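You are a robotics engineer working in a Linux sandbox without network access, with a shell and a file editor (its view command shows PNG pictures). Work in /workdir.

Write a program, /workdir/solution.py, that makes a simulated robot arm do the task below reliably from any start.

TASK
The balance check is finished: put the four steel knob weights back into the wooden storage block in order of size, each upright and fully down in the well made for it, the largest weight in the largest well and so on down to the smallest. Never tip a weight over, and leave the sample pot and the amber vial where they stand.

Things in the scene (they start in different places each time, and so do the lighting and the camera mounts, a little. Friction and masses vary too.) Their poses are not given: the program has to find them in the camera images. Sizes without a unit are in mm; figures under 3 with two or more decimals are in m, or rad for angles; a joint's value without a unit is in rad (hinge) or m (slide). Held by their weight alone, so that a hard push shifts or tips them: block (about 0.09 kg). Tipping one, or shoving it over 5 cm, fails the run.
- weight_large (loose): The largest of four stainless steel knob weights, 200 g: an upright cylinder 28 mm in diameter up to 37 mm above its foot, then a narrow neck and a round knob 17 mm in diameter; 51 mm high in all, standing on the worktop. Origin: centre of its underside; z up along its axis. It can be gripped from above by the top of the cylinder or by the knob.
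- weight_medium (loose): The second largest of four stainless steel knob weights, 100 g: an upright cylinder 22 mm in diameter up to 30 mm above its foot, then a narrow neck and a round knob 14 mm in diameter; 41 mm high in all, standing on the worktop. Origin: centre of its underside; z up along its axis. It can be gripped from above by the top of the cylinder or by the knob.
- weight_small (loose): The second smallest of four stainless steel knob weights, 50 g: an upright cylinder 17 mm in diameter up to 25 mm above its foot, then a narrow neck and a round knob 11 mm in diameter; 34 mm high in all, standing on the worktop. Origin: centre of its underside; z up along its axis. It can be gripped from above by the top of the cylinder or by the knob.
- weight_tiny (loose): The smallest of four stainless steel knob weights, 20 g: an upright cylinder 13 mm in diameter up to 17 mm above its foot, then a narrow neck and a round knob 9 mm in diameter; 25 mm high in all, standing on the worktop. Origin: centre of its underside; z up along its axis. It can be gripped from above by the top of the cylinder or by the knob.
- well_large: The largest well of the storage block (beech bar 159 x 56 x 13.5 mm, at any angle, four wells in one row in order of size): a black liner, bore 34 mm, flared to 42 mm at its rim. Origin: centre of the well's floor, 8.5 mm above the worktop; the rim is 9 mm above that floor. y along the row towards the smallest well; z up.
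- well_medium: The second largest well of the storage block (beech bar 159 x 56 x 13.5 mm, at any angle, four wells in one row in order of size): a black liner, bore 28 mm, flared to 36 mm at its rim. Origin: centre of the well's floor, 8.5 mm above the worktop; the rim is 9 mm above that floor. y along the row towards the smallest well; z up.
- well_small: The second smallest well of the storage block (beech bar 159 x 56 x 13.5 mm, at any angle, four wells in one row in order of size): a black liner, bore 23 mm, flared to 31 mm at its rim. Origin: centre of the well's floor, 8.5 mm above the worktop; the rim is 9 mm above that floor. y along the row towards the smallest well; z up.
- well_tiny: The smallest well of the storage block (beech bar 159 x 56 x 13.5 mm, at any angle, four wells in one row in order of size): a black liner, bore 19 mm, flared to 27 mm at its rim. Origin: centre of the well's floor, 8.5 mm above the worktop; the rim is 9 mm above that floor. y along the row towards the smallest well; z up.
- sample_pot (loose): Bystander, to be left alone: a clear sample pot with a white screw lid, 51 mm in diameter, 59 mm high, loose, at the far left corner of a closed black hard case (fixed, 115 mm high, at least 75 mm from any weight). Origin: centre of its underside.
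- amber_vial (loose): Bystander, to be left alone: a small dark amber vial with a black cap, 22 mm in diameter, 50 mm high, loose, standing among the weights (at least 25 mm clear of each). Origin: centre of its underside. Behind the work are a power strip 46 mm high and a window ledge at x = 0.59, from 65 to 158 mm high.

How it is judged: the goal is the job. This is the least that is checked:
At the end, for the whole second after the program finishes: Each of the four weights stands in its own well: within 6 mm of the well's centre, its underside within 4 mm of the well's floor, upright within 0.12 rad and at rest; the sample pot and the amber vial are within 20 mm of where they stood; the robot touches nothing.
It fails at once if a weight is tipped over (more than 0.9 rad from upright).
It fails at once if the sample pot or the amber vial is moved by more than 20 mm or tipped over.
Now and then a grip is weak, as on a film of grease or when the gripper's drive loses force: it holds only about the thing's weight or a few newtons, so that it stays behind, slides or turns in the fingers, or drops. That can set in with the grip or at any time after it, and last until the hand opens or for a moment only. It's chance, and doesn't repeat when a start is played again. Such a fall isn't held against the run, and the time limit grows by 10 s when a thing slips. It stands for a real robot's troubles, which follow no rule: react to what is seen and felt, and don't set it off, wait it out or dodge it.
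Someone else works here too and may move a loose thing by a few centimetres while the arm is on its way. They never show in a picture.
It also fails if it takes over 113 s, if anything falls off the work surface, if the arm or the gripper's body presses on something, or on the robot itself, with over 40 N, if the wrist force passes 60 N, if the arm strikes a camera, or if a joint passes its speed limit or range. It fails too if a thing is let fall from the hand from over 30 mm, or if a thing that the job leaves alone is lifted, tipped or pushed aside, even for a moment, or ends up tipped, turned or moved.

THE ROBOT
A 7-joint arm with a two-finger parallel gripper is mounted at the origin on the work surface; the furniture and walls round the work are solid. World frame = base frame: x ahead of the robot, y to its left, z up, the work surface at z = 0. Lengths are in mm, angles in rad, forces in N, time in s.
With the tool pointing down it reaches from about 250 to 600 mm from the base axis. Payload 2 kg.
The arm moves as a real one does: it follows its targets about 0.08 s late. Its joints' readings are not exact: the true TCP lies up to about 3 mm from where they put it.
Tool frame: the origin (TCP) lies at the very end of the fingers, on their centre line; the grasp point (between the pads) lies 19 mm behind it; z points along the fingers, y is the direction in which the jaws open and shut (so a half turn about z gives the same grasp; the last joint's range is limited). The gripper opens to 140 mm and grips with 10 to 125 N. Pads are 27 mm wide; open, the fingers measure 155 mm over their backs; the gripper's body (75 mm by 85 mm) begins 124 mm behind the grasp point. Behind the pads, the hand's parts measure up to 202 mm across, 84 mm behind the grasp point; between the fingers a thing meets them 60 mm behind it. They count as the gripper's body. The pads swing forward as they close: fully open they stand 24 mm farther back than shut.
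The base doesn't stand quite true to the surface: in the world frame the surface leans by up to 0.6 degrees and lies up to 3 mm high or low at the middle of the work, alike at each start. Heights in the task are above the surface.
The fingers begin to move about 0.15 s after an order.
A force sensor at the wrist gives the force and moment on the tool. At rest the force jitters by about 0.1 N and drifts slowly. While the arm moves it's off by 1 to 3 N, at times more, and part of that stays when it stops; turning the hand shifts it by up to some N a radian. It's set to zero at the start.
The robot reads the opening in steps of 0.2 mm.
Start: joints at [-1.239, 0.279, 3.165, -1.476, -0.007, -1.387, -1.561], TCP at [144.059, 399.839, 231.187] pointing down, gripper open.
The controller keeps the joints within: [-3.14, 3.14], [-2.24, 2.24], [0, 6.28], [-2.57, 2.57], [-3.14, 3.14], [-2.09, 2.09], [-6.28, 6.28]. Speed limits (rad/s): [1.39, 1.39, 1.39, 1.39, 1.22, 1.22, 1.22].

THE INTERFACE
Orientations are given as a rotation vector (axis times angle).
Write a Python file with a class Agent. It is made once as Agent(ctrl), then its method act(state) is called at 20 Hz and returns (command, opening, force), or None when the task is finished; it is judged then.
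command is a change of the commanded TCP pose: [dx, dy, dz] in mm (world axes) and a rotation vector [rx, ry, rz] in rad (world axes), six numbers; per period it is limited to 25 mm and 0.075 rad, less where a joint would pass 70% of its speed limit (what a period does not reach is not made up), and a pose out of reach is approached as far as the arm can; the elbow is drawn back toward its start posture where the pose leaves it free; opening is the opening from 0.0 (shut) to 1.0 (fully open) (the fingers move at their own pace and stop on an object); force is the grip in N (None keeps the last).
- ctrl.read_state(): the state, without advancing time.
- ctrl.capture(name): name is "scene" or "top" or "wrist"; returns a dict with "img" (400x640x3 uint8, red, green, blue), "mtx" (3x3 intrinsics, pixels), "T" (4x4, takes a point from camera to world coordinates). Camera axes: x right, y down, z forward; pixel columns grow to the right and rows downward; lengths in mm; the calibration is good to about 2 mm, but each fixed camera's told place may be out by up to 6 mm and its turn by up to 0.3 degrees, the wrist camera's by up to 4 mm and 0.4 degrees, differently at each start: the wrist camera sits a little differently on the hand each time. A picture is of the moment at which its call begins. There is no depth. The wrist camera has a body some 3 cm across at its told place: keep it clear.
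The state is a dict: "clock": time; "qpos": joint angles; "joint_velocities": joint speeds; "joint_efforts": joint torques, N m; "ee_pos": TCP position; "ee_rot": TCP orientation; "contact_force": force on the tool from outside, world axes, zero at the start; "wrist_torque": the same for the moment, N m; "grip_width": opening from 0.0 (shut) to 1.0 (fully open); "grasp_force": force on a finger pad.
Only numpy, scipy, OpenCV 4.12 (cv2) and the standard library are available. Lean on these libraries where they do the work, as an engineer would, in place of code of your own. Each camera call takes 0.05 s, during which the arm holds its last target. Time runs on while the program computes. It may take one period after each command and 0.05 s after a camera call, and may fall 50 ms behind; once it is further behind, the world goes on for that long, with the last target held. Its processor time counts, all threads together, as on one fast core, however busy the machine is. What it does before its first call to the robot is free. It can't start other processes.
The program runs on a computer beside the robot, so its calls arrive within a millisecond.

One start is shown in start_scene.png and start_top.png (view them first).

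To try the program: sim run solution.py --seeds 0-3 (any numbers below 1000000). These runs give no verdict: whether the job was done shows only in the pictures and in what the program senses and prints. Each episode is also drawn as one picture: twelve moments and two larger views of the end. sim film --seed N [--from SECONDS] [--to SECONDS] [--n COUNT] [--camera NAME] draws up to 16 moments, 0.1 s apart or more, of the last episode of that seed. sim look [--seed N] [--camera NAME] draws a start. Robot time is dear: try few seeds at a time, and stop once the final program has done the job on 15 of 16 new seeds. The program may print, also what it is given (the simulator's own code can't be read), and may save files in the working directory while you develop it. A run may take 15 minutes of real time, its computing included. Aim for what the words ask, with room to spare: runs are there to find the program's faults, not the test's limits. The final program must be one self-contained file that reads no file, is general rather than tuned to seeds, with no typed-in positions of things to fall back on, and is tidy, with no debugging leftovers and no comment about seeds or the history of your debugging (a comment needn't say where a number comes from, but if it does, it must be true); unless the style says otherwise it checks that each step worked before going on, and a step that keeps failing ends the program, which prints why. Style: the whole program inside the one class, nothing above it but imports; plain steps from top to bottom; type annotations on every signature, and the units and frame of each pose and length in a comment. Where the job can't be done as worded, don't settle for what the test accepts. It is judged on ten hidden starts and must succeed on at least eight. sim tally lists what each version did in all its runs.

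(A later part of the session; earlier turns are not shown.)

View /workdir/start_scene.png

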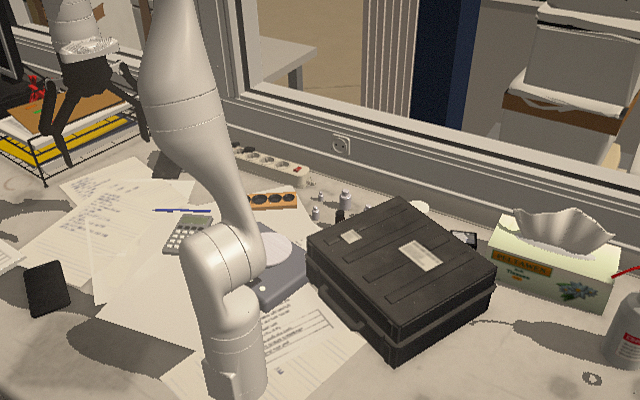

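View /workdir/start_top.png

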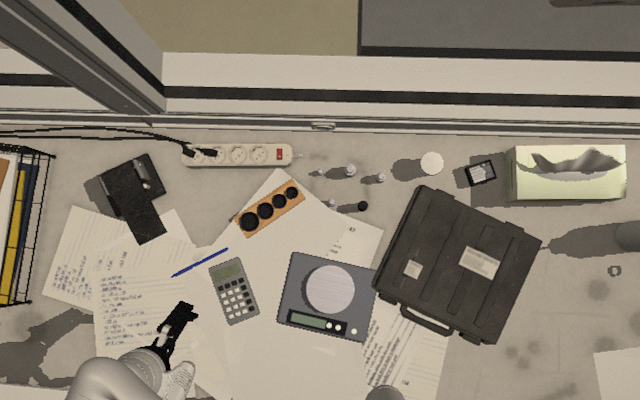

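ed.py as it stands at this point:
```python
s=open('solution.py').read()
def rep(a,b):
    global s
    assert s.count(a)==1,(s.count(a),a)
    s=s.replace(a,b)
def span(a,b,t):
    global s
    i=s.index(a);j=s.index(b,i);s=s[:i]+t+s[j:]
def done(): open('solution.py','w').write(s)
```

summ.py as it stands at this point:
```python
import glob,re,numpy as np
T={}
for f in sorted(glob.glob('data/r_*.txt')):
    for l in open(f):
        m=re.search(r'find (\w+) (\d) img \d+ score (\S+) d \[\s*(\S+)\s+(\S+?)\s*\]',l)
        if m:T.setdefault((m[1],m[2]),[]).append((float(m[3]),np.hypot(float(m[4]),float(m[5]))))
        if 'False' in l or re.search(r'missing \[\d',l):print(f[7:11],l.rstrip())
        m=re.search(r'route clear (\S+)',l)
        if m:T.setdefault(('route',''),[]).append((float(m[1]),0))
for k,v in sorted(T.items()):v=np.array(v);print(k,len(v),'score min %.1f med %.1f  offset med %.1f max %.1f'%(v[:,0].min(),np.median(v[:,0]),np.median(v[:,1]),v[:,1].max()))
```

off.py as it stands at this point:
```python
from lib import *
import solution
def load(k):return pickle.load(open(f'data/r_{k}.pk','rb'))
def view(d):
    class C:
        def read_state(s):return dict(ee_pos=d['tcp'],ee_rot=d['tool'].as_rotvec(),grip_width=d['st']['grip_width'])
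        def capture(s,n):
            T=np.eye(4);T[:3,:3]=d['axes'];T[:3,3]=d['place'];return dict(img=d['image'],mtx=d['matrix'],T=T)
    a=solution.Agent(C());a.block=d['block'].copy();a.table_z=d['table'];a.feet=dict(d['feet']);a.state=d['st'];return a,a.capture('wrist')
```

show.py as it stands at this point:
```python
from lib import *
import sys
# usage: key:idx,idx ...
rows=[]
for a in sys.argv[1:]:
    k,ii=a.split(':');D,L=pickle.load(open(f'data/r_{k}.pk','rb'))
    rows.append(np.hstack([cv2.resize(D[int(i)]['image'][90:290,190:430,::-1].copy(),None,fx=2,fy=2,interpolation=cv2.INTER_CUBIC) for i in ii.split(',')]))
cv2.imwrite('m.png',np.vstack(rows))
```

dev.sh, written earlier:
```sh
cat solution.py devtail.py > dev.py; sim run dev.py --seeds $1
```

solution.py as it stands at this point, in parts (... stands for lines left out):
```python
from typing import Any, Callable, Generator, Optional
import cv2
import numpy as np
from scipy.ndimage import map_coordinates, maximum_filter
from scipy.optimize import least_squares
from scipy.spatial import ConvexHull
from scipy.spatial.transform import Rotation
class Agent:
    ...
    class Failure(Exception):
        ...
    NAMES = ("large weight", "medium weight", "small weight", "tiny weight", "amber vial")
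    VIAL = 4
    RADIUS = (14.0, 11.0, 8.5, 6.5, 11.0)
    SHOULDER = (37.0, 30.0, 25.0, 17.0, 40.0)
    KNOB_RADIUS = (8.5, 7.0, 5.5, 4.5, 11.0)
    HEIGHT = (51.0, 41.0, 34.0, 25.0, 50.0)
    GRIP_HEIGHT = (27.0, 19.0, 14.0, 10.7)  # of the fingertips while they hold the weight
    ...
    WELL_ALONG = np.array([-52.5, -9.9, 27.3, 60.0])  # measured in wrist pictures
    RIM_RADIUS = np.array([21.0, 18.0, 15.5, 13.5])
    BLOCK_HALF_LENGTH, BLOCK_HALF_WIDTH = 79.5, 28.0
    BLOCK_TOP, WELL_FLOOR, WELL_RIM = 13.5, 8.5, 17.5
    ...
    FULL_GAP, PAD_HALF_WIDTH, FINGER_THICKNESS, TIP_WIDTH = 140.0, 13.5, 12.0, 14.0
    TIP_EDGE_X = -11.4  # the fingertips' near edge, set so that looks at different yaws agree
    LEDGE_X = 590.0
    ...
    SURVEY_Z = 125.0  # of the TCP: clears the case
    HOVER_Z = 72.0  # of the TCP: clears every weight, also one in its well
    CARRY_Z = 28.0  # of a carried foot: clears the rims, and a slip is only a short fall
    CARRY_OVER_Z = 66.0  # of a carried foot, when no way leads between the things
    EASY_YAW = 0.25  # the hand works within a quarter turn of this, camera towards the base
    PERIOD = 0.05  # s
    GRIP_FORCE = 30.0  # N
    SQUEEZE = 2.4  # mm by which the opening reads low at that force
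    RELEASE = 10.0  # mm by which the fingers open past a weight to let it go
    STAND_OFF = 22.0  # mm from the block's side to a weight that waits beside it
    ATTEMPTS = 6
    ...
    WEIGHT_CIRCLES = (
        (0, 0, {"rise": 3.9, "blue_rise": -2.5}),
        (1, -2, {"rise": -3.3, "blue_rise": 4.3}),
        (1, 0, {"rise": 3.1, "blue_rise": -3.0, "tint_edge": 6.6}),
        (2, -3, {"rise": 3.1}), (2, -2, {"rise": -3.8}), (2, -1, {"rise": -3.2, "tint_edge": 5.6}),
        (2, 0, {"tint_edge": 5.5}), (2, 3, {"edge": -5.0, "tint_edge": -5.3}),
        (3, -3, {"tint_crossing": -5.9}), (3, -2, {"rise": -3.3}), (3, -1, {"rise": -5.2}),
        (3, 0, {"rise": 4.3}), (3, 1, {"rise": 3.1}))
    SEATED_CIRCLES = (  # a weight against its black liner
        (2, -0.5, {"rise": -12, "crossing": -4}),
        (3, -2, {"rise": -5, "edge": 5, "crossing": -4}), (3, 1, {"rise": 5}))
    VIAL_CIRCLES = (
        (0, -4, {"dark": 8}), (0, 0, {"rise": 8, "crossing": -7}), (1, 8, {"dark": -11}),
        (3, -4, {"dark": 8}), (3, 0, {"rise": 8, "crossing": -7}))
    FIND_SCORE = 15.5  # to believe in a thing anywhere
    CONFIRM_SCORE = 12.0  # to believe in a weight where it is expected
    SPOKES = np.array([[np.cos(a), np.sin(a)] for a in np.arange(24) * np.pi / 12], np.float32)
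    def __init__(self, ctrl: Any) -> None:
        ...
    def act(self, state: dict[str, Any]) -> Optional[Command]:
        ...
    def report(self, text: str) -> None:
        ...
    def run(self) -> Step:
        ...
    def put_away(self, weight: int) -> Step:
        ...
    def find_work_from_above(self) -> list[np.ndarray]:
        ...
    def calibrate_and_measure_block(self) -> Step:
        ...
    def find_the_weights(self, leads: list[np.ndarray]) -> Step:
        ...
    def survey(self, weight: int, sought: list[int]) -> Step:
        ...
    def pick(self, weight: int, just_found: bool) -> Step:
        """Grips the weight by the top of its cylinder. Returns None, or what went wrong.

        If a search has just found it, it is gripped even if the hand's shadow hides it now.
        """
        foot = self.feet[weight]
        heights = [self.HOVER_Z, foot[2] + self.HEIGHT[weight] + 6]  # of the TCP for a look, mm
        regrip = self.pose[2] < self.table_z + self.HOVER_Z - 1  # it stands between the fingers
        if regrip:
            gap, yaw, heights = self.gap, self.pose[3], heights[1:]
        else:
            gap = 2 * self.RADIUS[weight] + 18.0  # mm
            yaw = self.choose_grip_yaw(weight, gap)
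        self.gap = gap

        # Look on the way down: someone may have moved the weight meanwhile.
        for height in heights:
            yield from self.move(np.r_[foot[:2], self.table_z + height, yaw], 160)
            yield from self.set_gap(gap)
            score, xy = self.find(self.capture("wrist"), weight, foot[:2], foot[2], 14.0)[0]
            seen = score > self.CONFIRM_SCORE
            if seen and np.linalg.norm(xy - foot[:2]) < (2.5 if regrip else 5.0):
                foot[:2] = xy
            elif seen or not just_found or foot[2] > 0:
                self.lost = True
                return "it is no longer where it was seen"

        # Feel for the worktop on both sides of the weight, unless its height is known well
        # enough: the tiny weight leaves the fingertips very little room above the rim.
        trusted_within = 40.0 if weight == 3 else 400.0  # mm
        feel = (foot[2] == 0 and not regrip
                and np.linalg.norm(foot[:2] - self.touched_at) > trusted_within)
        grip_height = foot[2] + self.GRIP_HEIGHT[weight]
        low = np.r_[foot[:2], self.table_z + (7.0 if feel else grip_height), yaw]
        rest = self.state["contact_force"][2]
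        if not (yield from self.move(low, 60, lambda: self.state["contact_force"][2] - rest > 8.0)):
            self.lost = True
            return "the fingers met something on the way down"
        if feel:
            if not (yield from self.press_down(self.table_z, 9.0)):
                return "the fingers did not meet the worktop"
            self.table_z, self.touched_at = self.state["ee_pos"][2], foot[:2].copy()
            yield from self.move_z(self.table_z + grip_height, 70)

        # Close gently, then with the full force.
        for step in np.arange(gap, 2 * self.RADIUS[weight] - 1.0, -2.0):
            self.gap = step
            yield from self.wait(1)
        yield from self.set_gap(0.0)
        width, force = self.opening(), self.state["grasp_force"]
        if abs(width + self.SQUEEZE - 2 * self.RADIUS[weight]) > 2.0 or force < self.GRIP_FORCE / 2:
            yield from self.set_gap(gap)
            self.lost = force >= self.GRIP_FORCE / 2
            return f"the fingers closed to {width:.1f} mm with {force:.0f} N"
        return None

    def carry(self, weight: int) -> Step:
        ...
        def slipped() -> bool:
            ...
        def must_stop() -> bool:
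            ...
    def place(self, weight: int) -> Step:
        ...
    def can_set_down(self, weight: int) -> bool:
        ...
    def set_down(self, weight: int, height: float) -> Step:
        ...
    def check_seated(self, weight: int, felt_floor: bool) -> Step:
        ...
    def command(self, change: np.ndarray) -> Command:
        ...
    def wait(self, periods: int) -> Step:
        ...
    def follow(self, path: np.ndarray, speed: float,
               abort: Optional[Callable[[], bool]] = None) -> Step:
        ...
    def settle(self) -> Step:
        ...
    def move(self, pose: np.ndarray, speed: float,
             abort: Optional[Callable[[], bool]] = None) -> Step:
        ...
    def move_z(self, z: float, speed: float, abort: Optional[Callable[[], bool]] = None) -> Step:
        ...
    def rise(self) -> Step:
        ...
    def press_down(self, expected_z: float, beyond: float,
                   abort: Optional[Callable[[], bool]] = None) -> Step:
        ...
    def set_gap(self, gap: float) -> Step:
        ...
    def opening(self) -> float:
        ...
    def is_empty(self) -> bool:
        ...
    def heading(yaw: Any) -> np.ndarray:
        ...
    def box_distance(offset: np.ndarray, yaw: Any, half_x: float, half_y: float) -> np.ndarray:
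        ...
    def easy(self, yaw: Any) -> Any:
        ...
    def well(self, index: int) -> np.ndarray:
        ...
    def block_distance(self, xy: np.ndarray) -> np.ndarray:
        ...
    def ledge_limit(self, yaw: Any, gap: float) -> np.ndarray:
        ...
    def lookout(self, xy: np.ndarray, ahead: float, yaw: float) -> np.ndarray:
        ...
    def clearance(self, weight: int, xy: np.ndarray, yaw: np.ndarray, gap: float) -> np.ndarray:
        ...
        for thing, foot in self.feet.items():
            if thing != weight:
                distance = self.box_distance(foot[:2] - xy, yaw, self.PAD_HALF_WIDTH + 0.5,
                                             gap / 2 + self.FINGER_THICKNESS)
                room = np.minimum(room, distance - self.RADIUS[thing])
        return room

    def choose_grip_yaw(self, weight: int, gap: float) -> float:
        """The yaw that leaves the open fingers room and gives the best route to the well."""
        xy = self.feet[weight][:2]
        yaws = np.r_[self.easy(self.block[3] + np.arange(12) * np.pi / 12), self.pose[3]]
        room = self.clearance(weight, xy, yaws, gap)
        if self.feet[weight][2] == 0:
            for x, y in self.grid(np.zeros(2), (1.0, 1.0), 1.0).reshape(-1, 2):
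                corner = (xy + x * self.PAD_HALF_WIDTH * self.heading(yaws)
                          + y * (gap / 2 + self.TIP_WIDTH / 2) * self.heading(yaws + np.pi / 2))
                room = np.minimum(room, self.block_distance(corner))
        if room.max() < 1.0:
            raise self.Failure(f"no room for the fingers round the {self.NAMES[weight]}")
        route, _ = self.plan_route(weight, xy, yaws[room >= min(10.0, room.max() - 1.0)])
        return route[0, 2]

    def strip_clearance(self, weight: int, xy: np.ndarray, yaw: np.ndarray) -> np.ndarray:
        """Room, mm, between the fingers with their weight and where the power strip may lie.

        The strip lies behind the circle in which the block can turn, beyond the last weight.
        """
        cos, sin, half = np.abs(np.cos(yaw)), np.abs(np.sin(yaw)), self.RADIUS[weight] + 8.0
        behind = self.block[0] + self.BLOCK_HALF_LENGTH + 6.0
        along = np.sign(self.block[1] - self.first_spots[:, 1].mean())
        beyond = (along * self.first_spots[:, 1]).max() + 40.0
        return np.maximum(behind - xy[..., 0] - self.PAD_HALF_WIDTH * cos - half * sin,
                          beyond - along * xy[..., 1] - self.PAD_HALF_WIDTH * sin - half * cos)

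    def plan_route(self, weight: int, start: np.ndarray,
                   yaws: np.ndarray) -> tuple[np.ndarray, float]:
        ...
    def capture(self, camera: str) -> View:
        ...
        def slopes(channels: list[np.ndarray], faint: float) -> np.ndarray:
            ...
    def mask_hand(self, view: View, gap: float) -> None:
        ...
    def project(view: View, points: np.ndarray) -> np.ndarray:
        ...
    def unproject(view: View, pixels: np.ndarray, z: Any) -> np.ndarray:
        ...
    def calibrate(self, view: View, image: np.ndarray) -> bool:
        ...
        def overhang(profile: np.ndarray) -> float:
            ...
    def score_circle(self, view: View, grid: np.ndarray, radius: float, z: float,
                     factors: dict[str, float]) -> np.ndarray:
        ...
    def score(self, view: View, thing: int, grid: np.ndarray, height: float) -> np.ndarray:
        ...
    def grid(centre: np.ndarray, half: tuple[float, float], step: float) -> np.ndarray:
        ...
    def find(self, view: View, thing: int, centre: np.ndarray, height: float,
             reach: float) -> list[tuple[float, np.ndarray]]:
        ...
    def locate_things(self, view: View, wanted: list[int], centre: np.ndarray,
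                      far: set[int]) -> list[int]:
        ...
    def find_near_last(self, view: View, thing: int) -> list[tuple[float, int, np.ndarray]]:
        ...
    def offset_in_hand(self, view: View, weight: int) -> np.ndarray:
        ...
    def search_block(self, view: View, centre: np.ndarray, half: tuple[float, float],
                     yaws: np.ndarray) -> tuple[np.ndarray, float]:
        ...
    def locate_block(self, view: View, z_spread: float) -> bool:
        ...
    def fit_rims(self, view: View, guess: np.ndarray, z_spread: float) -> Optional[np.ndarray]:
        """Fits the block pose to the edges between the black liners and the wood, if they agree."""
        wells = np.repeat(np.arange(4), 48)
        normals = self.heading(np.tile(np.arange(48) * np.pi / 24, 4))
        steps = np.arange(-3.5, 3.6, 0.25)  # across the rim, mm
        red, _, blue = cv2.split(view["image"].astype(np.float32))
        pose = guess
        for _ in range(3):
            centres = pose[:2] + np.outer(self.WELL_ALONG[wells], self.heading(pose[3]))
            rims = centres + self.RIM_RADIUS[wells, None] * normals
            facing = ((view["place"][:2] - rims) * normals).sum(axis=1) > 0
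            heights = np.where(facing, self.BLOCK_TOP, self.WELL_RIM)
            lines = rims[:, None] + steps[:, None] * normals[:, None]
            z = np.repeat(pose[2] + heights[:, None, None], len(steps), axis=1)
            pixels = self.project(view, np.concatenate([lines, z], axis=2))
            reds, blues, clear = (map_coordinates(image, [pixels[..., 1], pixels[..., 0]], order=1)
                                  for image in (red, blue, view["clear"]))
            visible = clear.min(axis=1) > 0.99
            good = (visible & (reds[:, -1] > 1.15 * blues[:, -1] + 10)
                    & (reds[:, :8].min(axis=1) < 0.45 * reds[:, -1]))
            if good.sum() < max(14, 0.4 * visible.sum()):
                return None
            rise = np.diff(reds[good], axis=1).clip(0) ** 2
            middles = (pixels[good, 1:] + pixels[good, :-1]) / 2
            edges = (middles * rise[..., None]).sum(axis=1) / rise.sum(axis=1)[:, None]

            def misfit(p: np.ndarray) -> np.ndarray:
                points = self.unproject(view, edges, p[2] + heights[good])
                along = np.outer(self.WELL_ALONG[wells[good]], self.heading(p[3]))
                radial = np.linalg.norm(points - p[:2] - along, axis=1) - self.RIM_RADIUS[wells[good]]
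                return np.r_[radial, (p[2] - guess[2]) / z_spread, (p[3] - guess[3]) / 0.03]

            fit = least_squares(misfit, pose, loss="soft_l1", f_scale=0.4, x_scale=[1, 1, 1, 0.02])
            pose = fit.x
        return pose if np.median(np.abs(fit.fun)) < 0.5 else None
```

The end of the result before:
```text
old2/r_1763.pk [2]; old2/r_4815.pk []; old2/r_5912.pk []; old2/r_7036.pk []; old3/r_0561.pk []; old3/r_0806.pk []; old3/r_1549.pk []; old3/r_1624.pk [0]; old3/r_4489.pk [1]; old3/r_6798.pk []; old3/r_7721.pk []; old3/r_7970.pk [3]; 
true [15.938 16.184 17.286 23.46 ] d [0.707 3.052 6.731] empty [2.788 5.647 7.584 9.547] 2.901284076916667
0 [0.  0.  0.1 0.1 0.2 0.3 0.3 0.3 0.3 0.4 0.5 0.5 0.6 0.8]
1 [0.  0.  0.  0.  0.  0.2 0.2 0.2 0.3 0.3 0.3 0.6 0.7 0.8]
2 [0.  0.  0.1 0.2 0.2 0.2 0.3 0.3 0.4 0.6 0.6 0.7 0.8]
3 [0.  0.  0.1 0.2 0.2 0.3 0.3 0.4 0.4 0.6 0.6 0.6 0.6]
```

```bash
cd /workdir; python3 - <<'E'
from ed import *
span("        regrip = self.pose[2]","        # Look on the way down",'''        regrip = self.pose[2] < self.table_z + self.HOVER_Z - 1  # it stands between the fingers

        # Feel for the worktop on both sides of the weight, unless its height is known well
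        # enough: the tiny weight leaves the fingertips very little room above the rim.
        trusted_within = 40.0 if weight == 3 else 400.0  # mm
        feel = (foot[2] == 0 and not regrip
                and np.linalg.norm(foot[:2] - self.touched_at) > trusted_within)
        grip_height = foot[2] + self.GRIP_HEIGHT[weight]
        if regrip:
            gap, yaw, heights = self.gap, self.pose[3], heights[1:]
        else:
            gap, yaw = self.choose_grip(weight, 0.0 if feel else grip_height)
        self.gap = gap

''')
i=s.index("        # Feel for the worktop") if 0 else None
import ed
a=ed.s.rindex("        # Feel for the worktop");b=ed.s.index("        low = np.r_[foot")
ed.s=ed.s[:a]+"        # Go down round it.\n"+ed.s[b:]
span("    def choose_grip_yaw(","    def strip_clearance",'''    def choose_grip(self, weight: int, lowest: float) -> tuple[float, float]:
        """The opening, mm, and the yaw that leave the fingers room and give the best route.

        The fingertips will come down to lowest mm above the worktop.
        """
        xy = self.feet[weight][:2]
        yaws = np.r_[self.easy(self.block[3] + np.arange(12) * np.pi / 12), self.pose[3]]
        for play in (18.0, self.RELEASE):  # mm
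            gap = 2 * self.RADIUS[weight] + play
            room = self.clearance(weight, xy, yaws, gap)
            if lowest < self.WELL_RIM:
                for x, y in self.grid(np.zeros(2), (1.0, 1.0), 1.0).reshape(-1, 2):
                    corner = (xy + x * self.PAD_HALF_WIDTH * self.heading(yaws)
                              + y * (gap + self.TIP_WIDTH) / 2 * self.heading(yaws + np.pi / 2))
                    room = np.minimum(room, self.block_distance(corner))
            if room.max() > 2.0:
                route, _ = self.plan_route(weight, xy, yaws[room >= min(10.0, room.max() - 1.0)])
                return gap, route[0, 2]
        raise self.Failure(f"no room for the fingers round the {self.NAMES[weight]}")

''')
done()
E
rm data/r_*; sh dev.sh 13; sh dev.sh 19-26; python3 summ.py
```

```text
seed 13: ran (74.55 s, 1.15 s of it while the program computed)
  peaks (forces smoothed over 0.04 s; joint_speed as a share of its limit): {'wrist_N': 6.89, 'joint_speed': 0.52}; upsets: ['weight_large was moved 32 mm at 4.3 s']
  printed:
    key 0806
     23.4 s  large weight: in its well
     29.8 s  medium weight: it slipped in the fingers
     39.8 s  medium weight: in its well
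     54.2 s  small weight: in its well
     73.2 s  tiny weight: in its well
     73.2 s  all four weights are in their wells
seed 13 drawn, picture: /workdir/pics/film_34_13.png
1 run
seed 19: ran (75.38 s, 1.62 s of it while the program computed)
  peaks (forces smoothed over 0.04 s; joint_speed as a share of its limit): {'wrist_N': 7.6, 'joint_speed': 0.5}
  printed:
    key 2059
     22.6 s  large weight: in its well
     31.8 s  medium weight: it slipped in the fingers
     35.3 s  medium weight: it slipped in the fingers
     44.6 s  medium weight: in its well
     58.3 s  small weight: in its well
     74.0 s  tiny weight: in its well
     74.0 s  all four weights are in their wells
seed 20: ran (9.22 s, 0.47 s of it while the program computed)
  peaks (forces smoothed over 0.04 s; joint_speed as a share of its limit): {'wrist_N': 1.81, 'joint_speed': 0.59}
  printed:
    key 7065
      7.8 s  giving up: the wrist camera does not show the fingertips and the block
seed 21: ran (65.94 s, 1.54 s of it while the program computed)
  peaks (forces smoothed over 0.04 s; joint_speed as a share of its limit): {'wrist_N': 9.69, 'joint_speed': 0.54}
  printed:
    key 9614
     22.2 s  large weight: in its well
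     35.3 s  medium weight: in its well
     48.5 s  small weight: in its well
     64.6 s  tiny weight: in its well
     64.6 s  all four weights are in their wells
seed 22: ran (64.11 s, 1.51 s of it while the program computed)
  peaks (forces smoothed over 0.04 s; joint_speed as a share of its limit): {'wrist_N': 5.42, 'joint_speed': 0.55}
  printed:
    key 3005
     22.1 s  large weight: in its well
     35.4 s  medium weight: in its well
     47.4 s  small weight: in its well
     62.8 s  tiny weight: in its well
     62.8 s  all four weights are in their wells
seed 23: ran (71.09 s, 1.54 s of it while the program computed)
  peaks (forces smoothed over 0.04 s; joint_speed as a share of its limit): {'wrist_N': 7.2, 'joint_speed': 0.56}; upsets: ['weight_large was moved 27 mm at 2.8 s']
  printed:
    key 3928
     15.3 s  large weight: it slipped in the fingers
     24.9 s  large weight: in its well
     37.8 s  medium weight: in its well
     51.7 s  small weight: in its well
     69.7 s  tiny weight: in its well
     69.7 s  all four weights are in their wells
seed 24: ran (69.64 s, 1.44 s of it while the program computed)
  peaks (forces smoothed over 0.04 s; joint_speed as a share of its limit): {'wrist_N': 5.76, 'joint_speed': 0.51}; upsets: ['weight_large was moved 35 mm at 4.2 s']
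  printed:
    key 9159
     25.4 s  large weight: in its well
     40.3 s  medium weight: in its well
     52.8 s  small weight: in its well
     68.3 s  tiny weight: in its well
     68.3 s  all four weights are in their wells
seed 25: ran (74.1 s, 1.75 s of it while the program computed)
  peaks (forces smoothed over 0.04 s; joint_speed as a share of its limit): {'wrist_N': 8.34, 'joint_speed': 0.54}
  printed:
    key 2456
     24.8 s  large weight: in its well
     41.2 s  medium weight: in its well
     54.5 s  small weight: in its well
     72.8 s  tiny weight: in its well
     72.8 s  all four weights are in their wells
seed 26: ran (81.61 s, 1.41 s of it while the program computed)
  peaks (forces smoothed over 0.04 s; joint_speed as a share of its limit): {'wrist_N': 5.86, 'joint_speed': 0.53}
  printed:
    key 9552
     14.7 s  large weight: it slipped in the fingers
     27.0 s  large weight: in its well
     43.5 s  medium weight: in its well
     58.8 s  small weight: in its well
     71.8 s  tiny weight: it slipped in the fingers
     80.3 s  tiny weight: in its well
     80.3 s  all four weights are in their wells
seed 19 drawn, picture: /workdir/pics/film_42_19.png
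seed 20 drawn, picture: /workdir/pics/film_42_20.png
seed 21 drawn, picture: /workdir/pics/film_42_21.png
seed 22 drawn, picture: /workdir/pics/film_42_22.png
seed 23 drawn, picture: /workdir/pics/film_42_23.png
seed 24 drawn, picture: /workdir/pics/film_42_24.png
seed 25 drawn, picture: /workdir/pics/film_42_25.png
seed 26 drawn, picture: /workdir/pics/film_42_26.png
8 run
0806    [29.6] press False z 18.6 expected 23.1 [0.6 0.3 0. ] w 21.7 gf 2.7
2059    [6.1] things img 4 {2: '[426.2  64.2   0. ]', 0: '[515.5  97.5   0. ]', 1: '[442.8 132.8   0. ]', 3: '[495.2  31.2   0. ]'} missing [4]
2059    [31.6] press False z 18.0 expected 22.5 [ 0.2 -0.1  1.7] w 20.6 gf 17.4
2059    [35.0] press False z 17.9 expected 22.5 [ 0.1 -0.2  0. ] w 21.8 gf 2.1
2456    [6.5] things img 4 {4: '[422.8  56.5   0. ]', 2: '[494.   22.5   0. ]', 3: '[512.5  96.2   0. ]', 0: '[441.2 132.8   0. ]'} missing [1]
3005    [6.7] things img 4 {3: '[514.  94.   0.]', 2: '[442.8 127.    0. ]', 4: '[490.5  27.    0. ]', 1: '[428.2  66.    0. ]'} missing [0]
3928    [6.9] things img 4 {2: '[518.  90.   0.]', 4: '[499.8  26.    0. ]', 3: '[430.   65.8   0. ]', 0: '[459.  145.2   0. ]'} missing [1]
3928    [15.1] press False z 25.2 expected 29.6 [ 0.1 -0.6  0.4] w 27.5 gf 4.7
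7065    [3.9] block img 3 False [420. 284.   0.] 2.9
7065    [5.2] block img 5 False [420. 284.   0.] 2.9
7065    [6.5] block img 7 False [420. 284.   0.] 2.9
7065    [7.9] block img 9 False [420. 284.   0.] 2.9
9552    [14.4] press False z 26.0 expected 29.9 [0.1 0.2 1.5] w 26.8 gf 13.9
9552    [71.6] press False z 10.4 expected 15.2 [0.  0.3 1. ] w 11.9 gf 9.2
('check_seated', '0') 8 score min 19.3 med 21.9  offset med 1.0 max 2.2
('check_seated', '1') 8 score min 16.3 med 18.3  offset med 0.9 max 1.0
('check_seated', '2') 8 score min 14.1 med 16.1  offset med 0.2 max 0.9
('check_seated', '3') 8 score min 14.4 med 15.9  offset med 0.5 max 3.2
('offset_in_hand', '0') 20 score min 9.1 med 16.0  offset med 0.9 max 1.3
('offset_in_hand', '1') 22 score min 7.8 med 15.0  offset med 0.8 max 1.3
('offset_in_hand', '2') 16 score min 8.5 med 12.4  offset med 0.8 max 1.3
('offset_in_hand', '3') 18 score min 6.1 med 9.7  offset med 1.0 max 1.4
('pick', '0') 18 score min 18.6 med 23.4  offset med 0.5 max 1.8
('pick', '1') 19 score min 17.1 med 23.9  offset med 0.5 max 2.2
('pick', '2') 16 score min 16.2 med 24.3  offset med 0.5 max 1.3
('pick', '3') 17 score min 12.1 med 23.6  offset med 0.5 max 1.5
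('route', '') 70 score min 0.3 med 15.1  offset med 0.0 max 0.0
```

```bash
cd /workdir; cat data/r_7065.txt; grep -h "find pick 3\|check_seated 3" data/r_*.txt | sort -k8 -n | head -4; grep -l "score 12.1" data/*.txt; python3 -c "
from off import *
D,L=load('7065');a,v=view(D[3]);g,s=a.search_block(v,a.block[:2],(120.,120.),a.block[3]+np.arange(-.6,.61,.03));print(g,s,a.fit_rims(v,g,8))
u=a.project(v,np.r_[g[:2],15]).astype(int)
cv2.imwrite('m.png',np.hstack([D[3]['image'][...,::-1],cv2.resize(cv2.getRectSubPix(D[3]['image'][...,::-1].copy(),(160,160),tuple(map(float,u))),(400,400)),D[0]['image'][...,::-1]]))
print(D[3]['image'][u[1],u[0]-30:u[0]+30:3])"
```

View /workdir/m.png

```text
   [3.8] cal True [1.1 1.2 0. ]
   [3.9] block img 3 False [420. 284.   0.] 2.9
   [5.2] cal True [1.1 1.2 0. ]
   [5.2] block img 5 False [420. 284.   0.] 2.9
   [6.5] cal True [1.1 1.2 0. ]
   [6.5] block img 7 False [420. 284.   0.] 2.9
   [7.9] cal True [1.1 1.2 0. ]
   [7.9] block img 9 False [420. 284.   0.] 2.9
7.8 giving up: the wrist camera does not show the fingertips and the block
   [72.4] find pick 3 img 31 score 12.1 d [-1.   0.5]
   [69.8] find check_seated 3 img 31 score 14.4 d [0.5 3.2]
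   [72.8] find check_seated 3 img 28 score 14.9 d [0.  0.8]
   [62.8] find check_seated 3 img 28 score 15.8 d [0.5 0.2]
data/r_2456.txt
data/r_9552.txt
data/r_9614.txt
[420.  290.    0.    2.9] 3.8408577 None
[[240 206 141]
 [238 202 140]
 [174 135  93]
 [ 52  48  42]
 [ 52  46  43]
 [ 56  52  47]
 [ 64  61  56]
 [ 64  58  54]
 [ 63  58  56]
 [ 64  59  55]
 [ 63  56  53]
 [ 60  55  50]
 [ 52  45  41]
 [157 123  87]
 [131 104  75]
 [ 59  54  50]
 [ 61  55  51]
 [ 64  59  55]
 [ 63  57  54]
 [ 61  57  52]]
```

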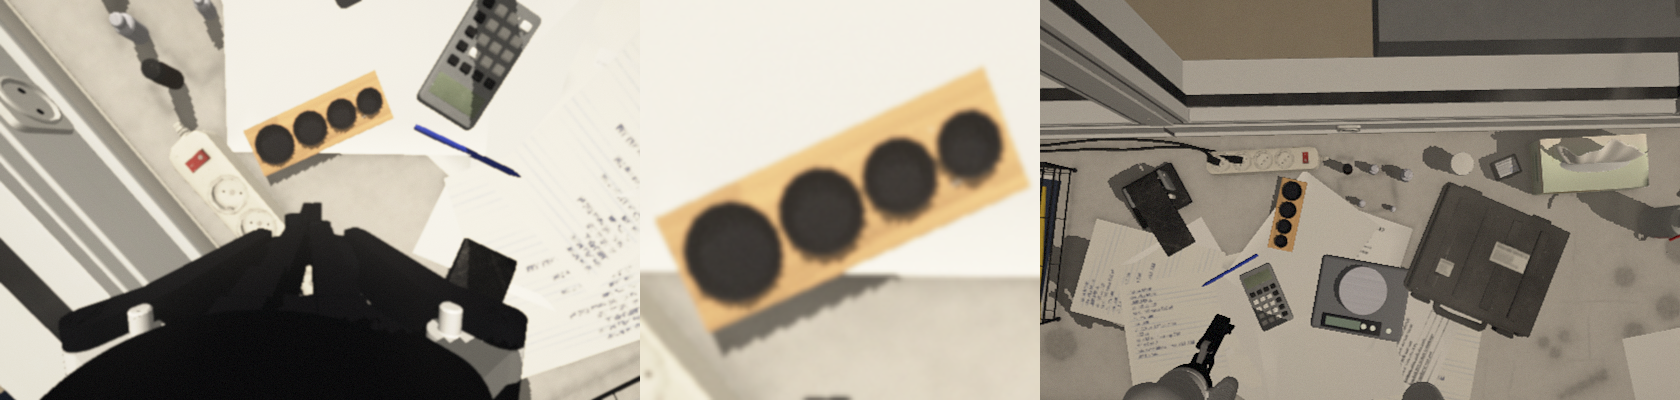

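```bash
cd /workdir; grep -A8 "route" data/r_3928.txt | tail -12; cat > t21.py <<'E'
from off import *
import scipy.optimize as so
rows=[]
orig=solution.least_squares;last={}
def ls(*a,**k):
    r=orig(*a,**k);last['r']=r;return r
solution.least_squares=ls
for f in sorted(glob.glob('data/r_*.pk')+glob.glob('old3/r_*.pk')):
    D,L=pickle.load(open(f,'rb'));o=[]
    for i,d in enumerate(D):
        if i==3 or d['tag']=='check_seated' or (d['tag']=='carry' and D[i-1]['tag']=='carry' and d['tcp'][1]>190):
            a,v=view(d);ok=a.locate_block(v,8 if i==3 else .3);r=last['r'].fun[:-2]
            o.append('%s%d:%.2f'%('' if ok else 'X',len(r),np.median(abs(r))))
            if i==3:z=a.block[2];pr=np.percentile(r,[10,30,50,70,90])
    print(f[-7:-3],'z %.1f'%z,pr.round(1),' '.join(o))
E
python3 t21.py; python3 show.py 3928:29,30,31,31
```

View /workdir/m.png

```text
   [55.9] find pick 3 img 27 score 19.9 d [-1.2 -0.2]
   [56.8] find pick 3 img 28 score 21.3 d [-0.5  0.2]
   [58.5] press True z 4.1 expected 2.6 [-0.6 -0.6  0.2] w 31.0 gf 0.0
   [60.0] find offset_in_hand 3 img 29 score 9.3 d [0.5 0.5]
   [60.0] route clear 10.8 [429.   65.2  -0.2] [459.8 368.9   0.3]
   [64.9] find offset_in_hand 3 img 30 score 11.4 d [0. 1.]
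   [64.9] block img 30 True [419.5 302.3  11.2] 0.344
   [67.4] press True z 21.9 expected 23.3 [-0.1 -0.3 -0.2] w 9.6 gf 29.8
   [69.8] block img 31 True [420.4 302.   11.3] 0.344
   [69.8] find check_seated 3 img 31 score 14.4 d [0.5 3.2]
69.7 tiny weight: in its well
69.7 all four weights are in their wells
0806 z 11.8 [-0.2  0.   0.3  0.5  0.8] 179:0.32 26:0.19 154:0.36 55:0.19 177:0.37 106:0.32 167:0.31 146:0.31 162:0.24
2059 z 8.6 [-0.1  0.1  0.2  0.4  0.5] 179:0.26 27:0.14 160:0.24 75:0.19 164:0.25 123:0.25 155:0.36 162:0.23 140:0.29
2456 z 8.8 [-0.2 -0.   0.1  0.2  0.4] 192:0.18 170:0.22 186:0.20 125:0.20 182:0.17 77:0.17 179:0.19 33:0.16 167:0.18
3005 z 6.5 [-0.2 -0.1  0.   0.1  0.2] 188:0.10 165:0.16 186:0.13 125:0.14 189:0.14 77:0.19 178:0.20 30:0.13 166:0.17
3928 z 11.5 [-0.2  0.1  0.2  0.4  0.7] 192:0.30 28:0.24 169:0.22 67:0.19 190:0.26 112:0.21 180:0.27 156:0.26 172:0.26
7065 z 0.0 [-0.2  0.4  0.7  0.9  1.3] X181:0.67
9159 z 7.2 [-0.1 -0.   0.1  0.2  0.4] 190:0.13 165:0.22 183:0.28 122:0.20 185:0.26 74:0.16 179:0.25 28:0.13 164:0.20
9552 z 7.0 [-0.2 -0.1  0.   0.1  0.3] 192:0.13 171:0.17 189:0.13 125:0.18 191:0.14 77:0.16 179:0.16 32:0.11 164:0.18
9614 z 8.8 [-0.1  0.   0.1  0.2  0.4] 192:0.16 27:0.13 169:0.20 76:0.15 192:0.18 121:0.11 181:0.20 160:0.16 175:0.17
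0561 z 9.7 [-0.1  0.1  0.1  0.2  0.4] 181:0.18 27:0.09 158:0.21 72:0.20 180:0.24 117:0.28 171:0.25 148:0.30 164:0.23
0806 z 11.7 [-0.2  0.   0.2  0.5  0.8] 179:0.29 26:0.20 154:0.37 57:0.19 178:0.39
1549 z 10.1 [-0.1  0.1  0.2  0.3  0.6] 192:0.21 28:0.18 168:0.19 75:0.18 192:0.23 123:0.24 179:0.26 160:0.32 175:0.27
1624 z 10.6 [-0.2 -0.1  0.   0.2  0.5] 189:0.17 27:0.15 170:0.17 75:0.17 192:0.18 116:0.16 180:0.18 152:0.14 173:0.18
4489 z 10.1 [-0.   0.1  0.3  0.4  0.6] 175:0.30 27:0.16 149:0.31 60:0.28 169:0.34 107:0.35 151:0.30 137:0.33 146:0.31 160:0.30
6798 z 9.1 [-0.2  0.   0.2  0.4  0.7] 125:0.26 26:0.12 115:0.27 59:0.16 107:0.31 102:0.27 100:0.36 119:0.33 109:0.34
7721 z 11.3 [-0.2 -0.   0.1  0.2  0.4] 192:0.15 169:0.21 182:0.19 145:0.17 123:0.15 190:0.17 75:0.19 180:0.17 28:0.12 165:0.17
7970 z 5.6 [-0.2 -0.   0.2  0.3  0.5] 192:0.23 27:0.10 171:0.21 71:0.18 192:0.22 123:0.18 182:0.19 162:0.20 177:0.23
```

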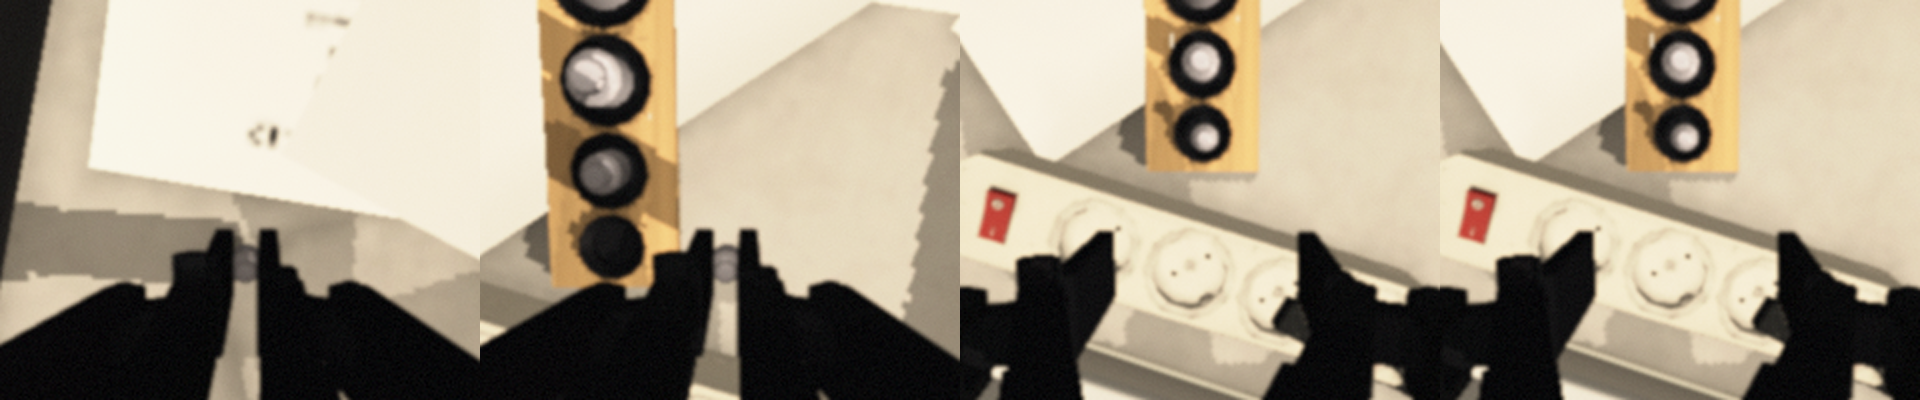

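```bash
cd /workdir; python3 - <<'E'
from ed import *
span("            def misfit(p","XXXX" if 0 else "        return pose if np.median",'''            def radial(p: np.ndarray) -> np.ndarray:
                """How far, mm, the edges lie outside the rims of a block at pose p."""
                points = self.unproject(view, edges, p[2] + heights[good]) - p[:2]
                points -= np.outer(self.WELL_ALONG[wells[good]], self.heading(p[3]))
                return np.linalg.norm(points, axis=1) - self.RIM_RADIUS[wells[good]]

            def misfit(p: np.ndarray) -> np.ndarray:
                outside = radial(p)  # a rim's shadow pushes edges outwards, so those count less
                return np.r_[outside / np.sqrt(1 + outside.clip(0) / 0.4),
                             (p[2] - guess[2]) / z_spread, (p[3] - guess[3]) / 0.03]

            pose = least_squares(misfit, pose, loss="soft_l1", f_scale=0.4, x_scale=[1, 1, 1, 0.02]).x
''')
rep("return pose if np.median(np.abs(fit.fun)) < 0.5 else None","return pose if np.mean(np.abs(radial(pose)) < 1.5) > 0.6 else None")
done()
E
python3 t21.py; cat > t22.py <<'E'
from off import *
rng=np.random.default_rng(0);E=[]
for f in sorted(glob.glob('data/r_*.pk')):
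    D,L=pickle.load(open(f,'rb'))
    for i,d in enumerate(D):
        if d['tag']=='carry' and D[i-1]['tag']=='carry' and d['tcp'][1]>190:
            a,v=view(d);a.locate_block(v,.3);w=min(range(4),key=lambda k:np.linalg.norm(a.well(k)-d['tcp'][:2]));p=a.well(w);b=a.block.copy()
            for t in range(2):
                a.block=b+np.r_[rng.uniform(5,35)*a.heading(rng.uniform(0,7)),0,rng.uniform(-.1,.1)];ok=a.locate_block(v,.3);E.append(np.linalg.norm(a.well(w)-p) if ok else -1)
print(np.sort(E).round(1))
E
python3 t22.py
```

```text
0806 z 11.4 [-0.1  0.   0.2  0.3  0.5] 179:0.24 26:0.20 154:0.27 56:0.20 177:0.28 106:0.23 167:0.23 146:0.25 162:0.20
2059 z 8.3 [-0.1  0.1  0.2  0.3  0.4] 179:0.21 26:0.14 160:0.19 75:0.16 164:0.20 123:0.20 155:0.27 162:0.19 140:0.21
2456 z 8.5 [-0.2 -0.   0.1  0.2  0.3] 192:0.16 167:0.21 186:0.17 125:0.18 182:0.15 77:0.13 179:0.17 33:0.16 167:0.16
3005 z 6.4 [-0.2 -0.1  0.   0.1  0.2] 188:0.09 165:0.14 186:0.13 125:0.13 189:0.12 77:0.15 178:0.16 30:0.11 166:0.15
3928 z 11.0 [-0.1  0.1  0.2  0.3  0.4] 192:0.21 28:0.21 168:0.18 68:0.17 190:0.20 112:0.18 180:0.20 156:0.21 172:0.19
7065 z 9.8 [-0.   0.2  0.3  0.5  0.7] 184:0.29
9159 z 7.0 [-0.1 -0.   0.1  0.2  0.3] 190:0.12 165:0.18 183:0.22 122:0.17 185:0.21 74:0.13 179:0.21 28:0.11 164:0.16
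9552 z 6.9 [-0.2 -0.1  0.   0.1  0.2] 192:0.12 171:0.14 189:0.12 125:0.15 191:0.12 77:0.13 180:0.13 32:0.10 164:0.15
9614 z 8.5 [-0.1  0.   0.1  0.2  0.3] 192:0.14 27:0.12 169:0.17 76:0.14 192:0.15 121:0.10 181:0.16 160:0.14 175:0.15
0561 z 9.3 [-0.1  0.1  0.1  0.2  0.3] 181:0.15 27:0.09 158:0.18 72:0.16 180:0.19 117:0.22 172:0.20 148:0.23 164:0.18
0806 z 11.4 [-0.1  0.   0.2  0.3  0.5] 179:0.23 26:0.16 154:0.27 57:0.19 178:0.29
1549 z 9.9 [-0.1  0.1  0.2  0.2  0.4] 192:0.18 28:0.17 168:0.17 77:0.17 192:0.19 124:0.20 179:0.20 160:0.23 176:0.21
1624 z 10.0 [-0.2 -0.   0.1  0.2  0.3] 191:0.13 27:0.14 170:0.15 75:0.15 192:0.15 117:0.14 179:0.16 152:0.13 173:0.16
4489 z 10.0 [-0.   0.1  0.2  0.3  0.4] 176:0.24 27:0.14 149:0.24 60:0.22 168:0.26 107:0.26 151:0.24 138:0.25 146:0.23 159:0.23
6798 z 8.6 [-0.2  0.   0.2  0.3  0.4] 125:0.20 26:0.11 115:0.21 60:0.14 108:0.25 103:0.20 101:0.24 120:0.25 109:0.27
7721 z 11.1 [-0.1 -0.   0.1  0.2  0.3] 192:0.14 169:0.19 182:0.16 145:0.15 123:0.14 190:0.16 75:0.16 180:0.14 27:0.12 165:0.15
7970 z 5.1 [-0.2 -0.   0.1  0.2  0.4] 192:0.18 27:0.10 171:0.18 72:0.14 192:0.18 124:0.14 182:0.17 162:0.17 177:0.18
[-1.  -1.  -1.  -1.  -1.  -1.  -1.  -1.  -1.   0.   0.   0.   0.   0.   0.   0.   0.   0.   0.   0.   0.   0.   0.   0.   0.   0.   0.   0.   0.   0.   0.
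  0.   0.   0.   0.   0.   0.   0.   0.   0.   0.   0.   0.   0.   0.   0.   0.   0.   0.   0.   0.   0.   0.   0.   0.   0.   0.   0.   0.   0.1  0.1  0.1
  0.1 30.9]
```

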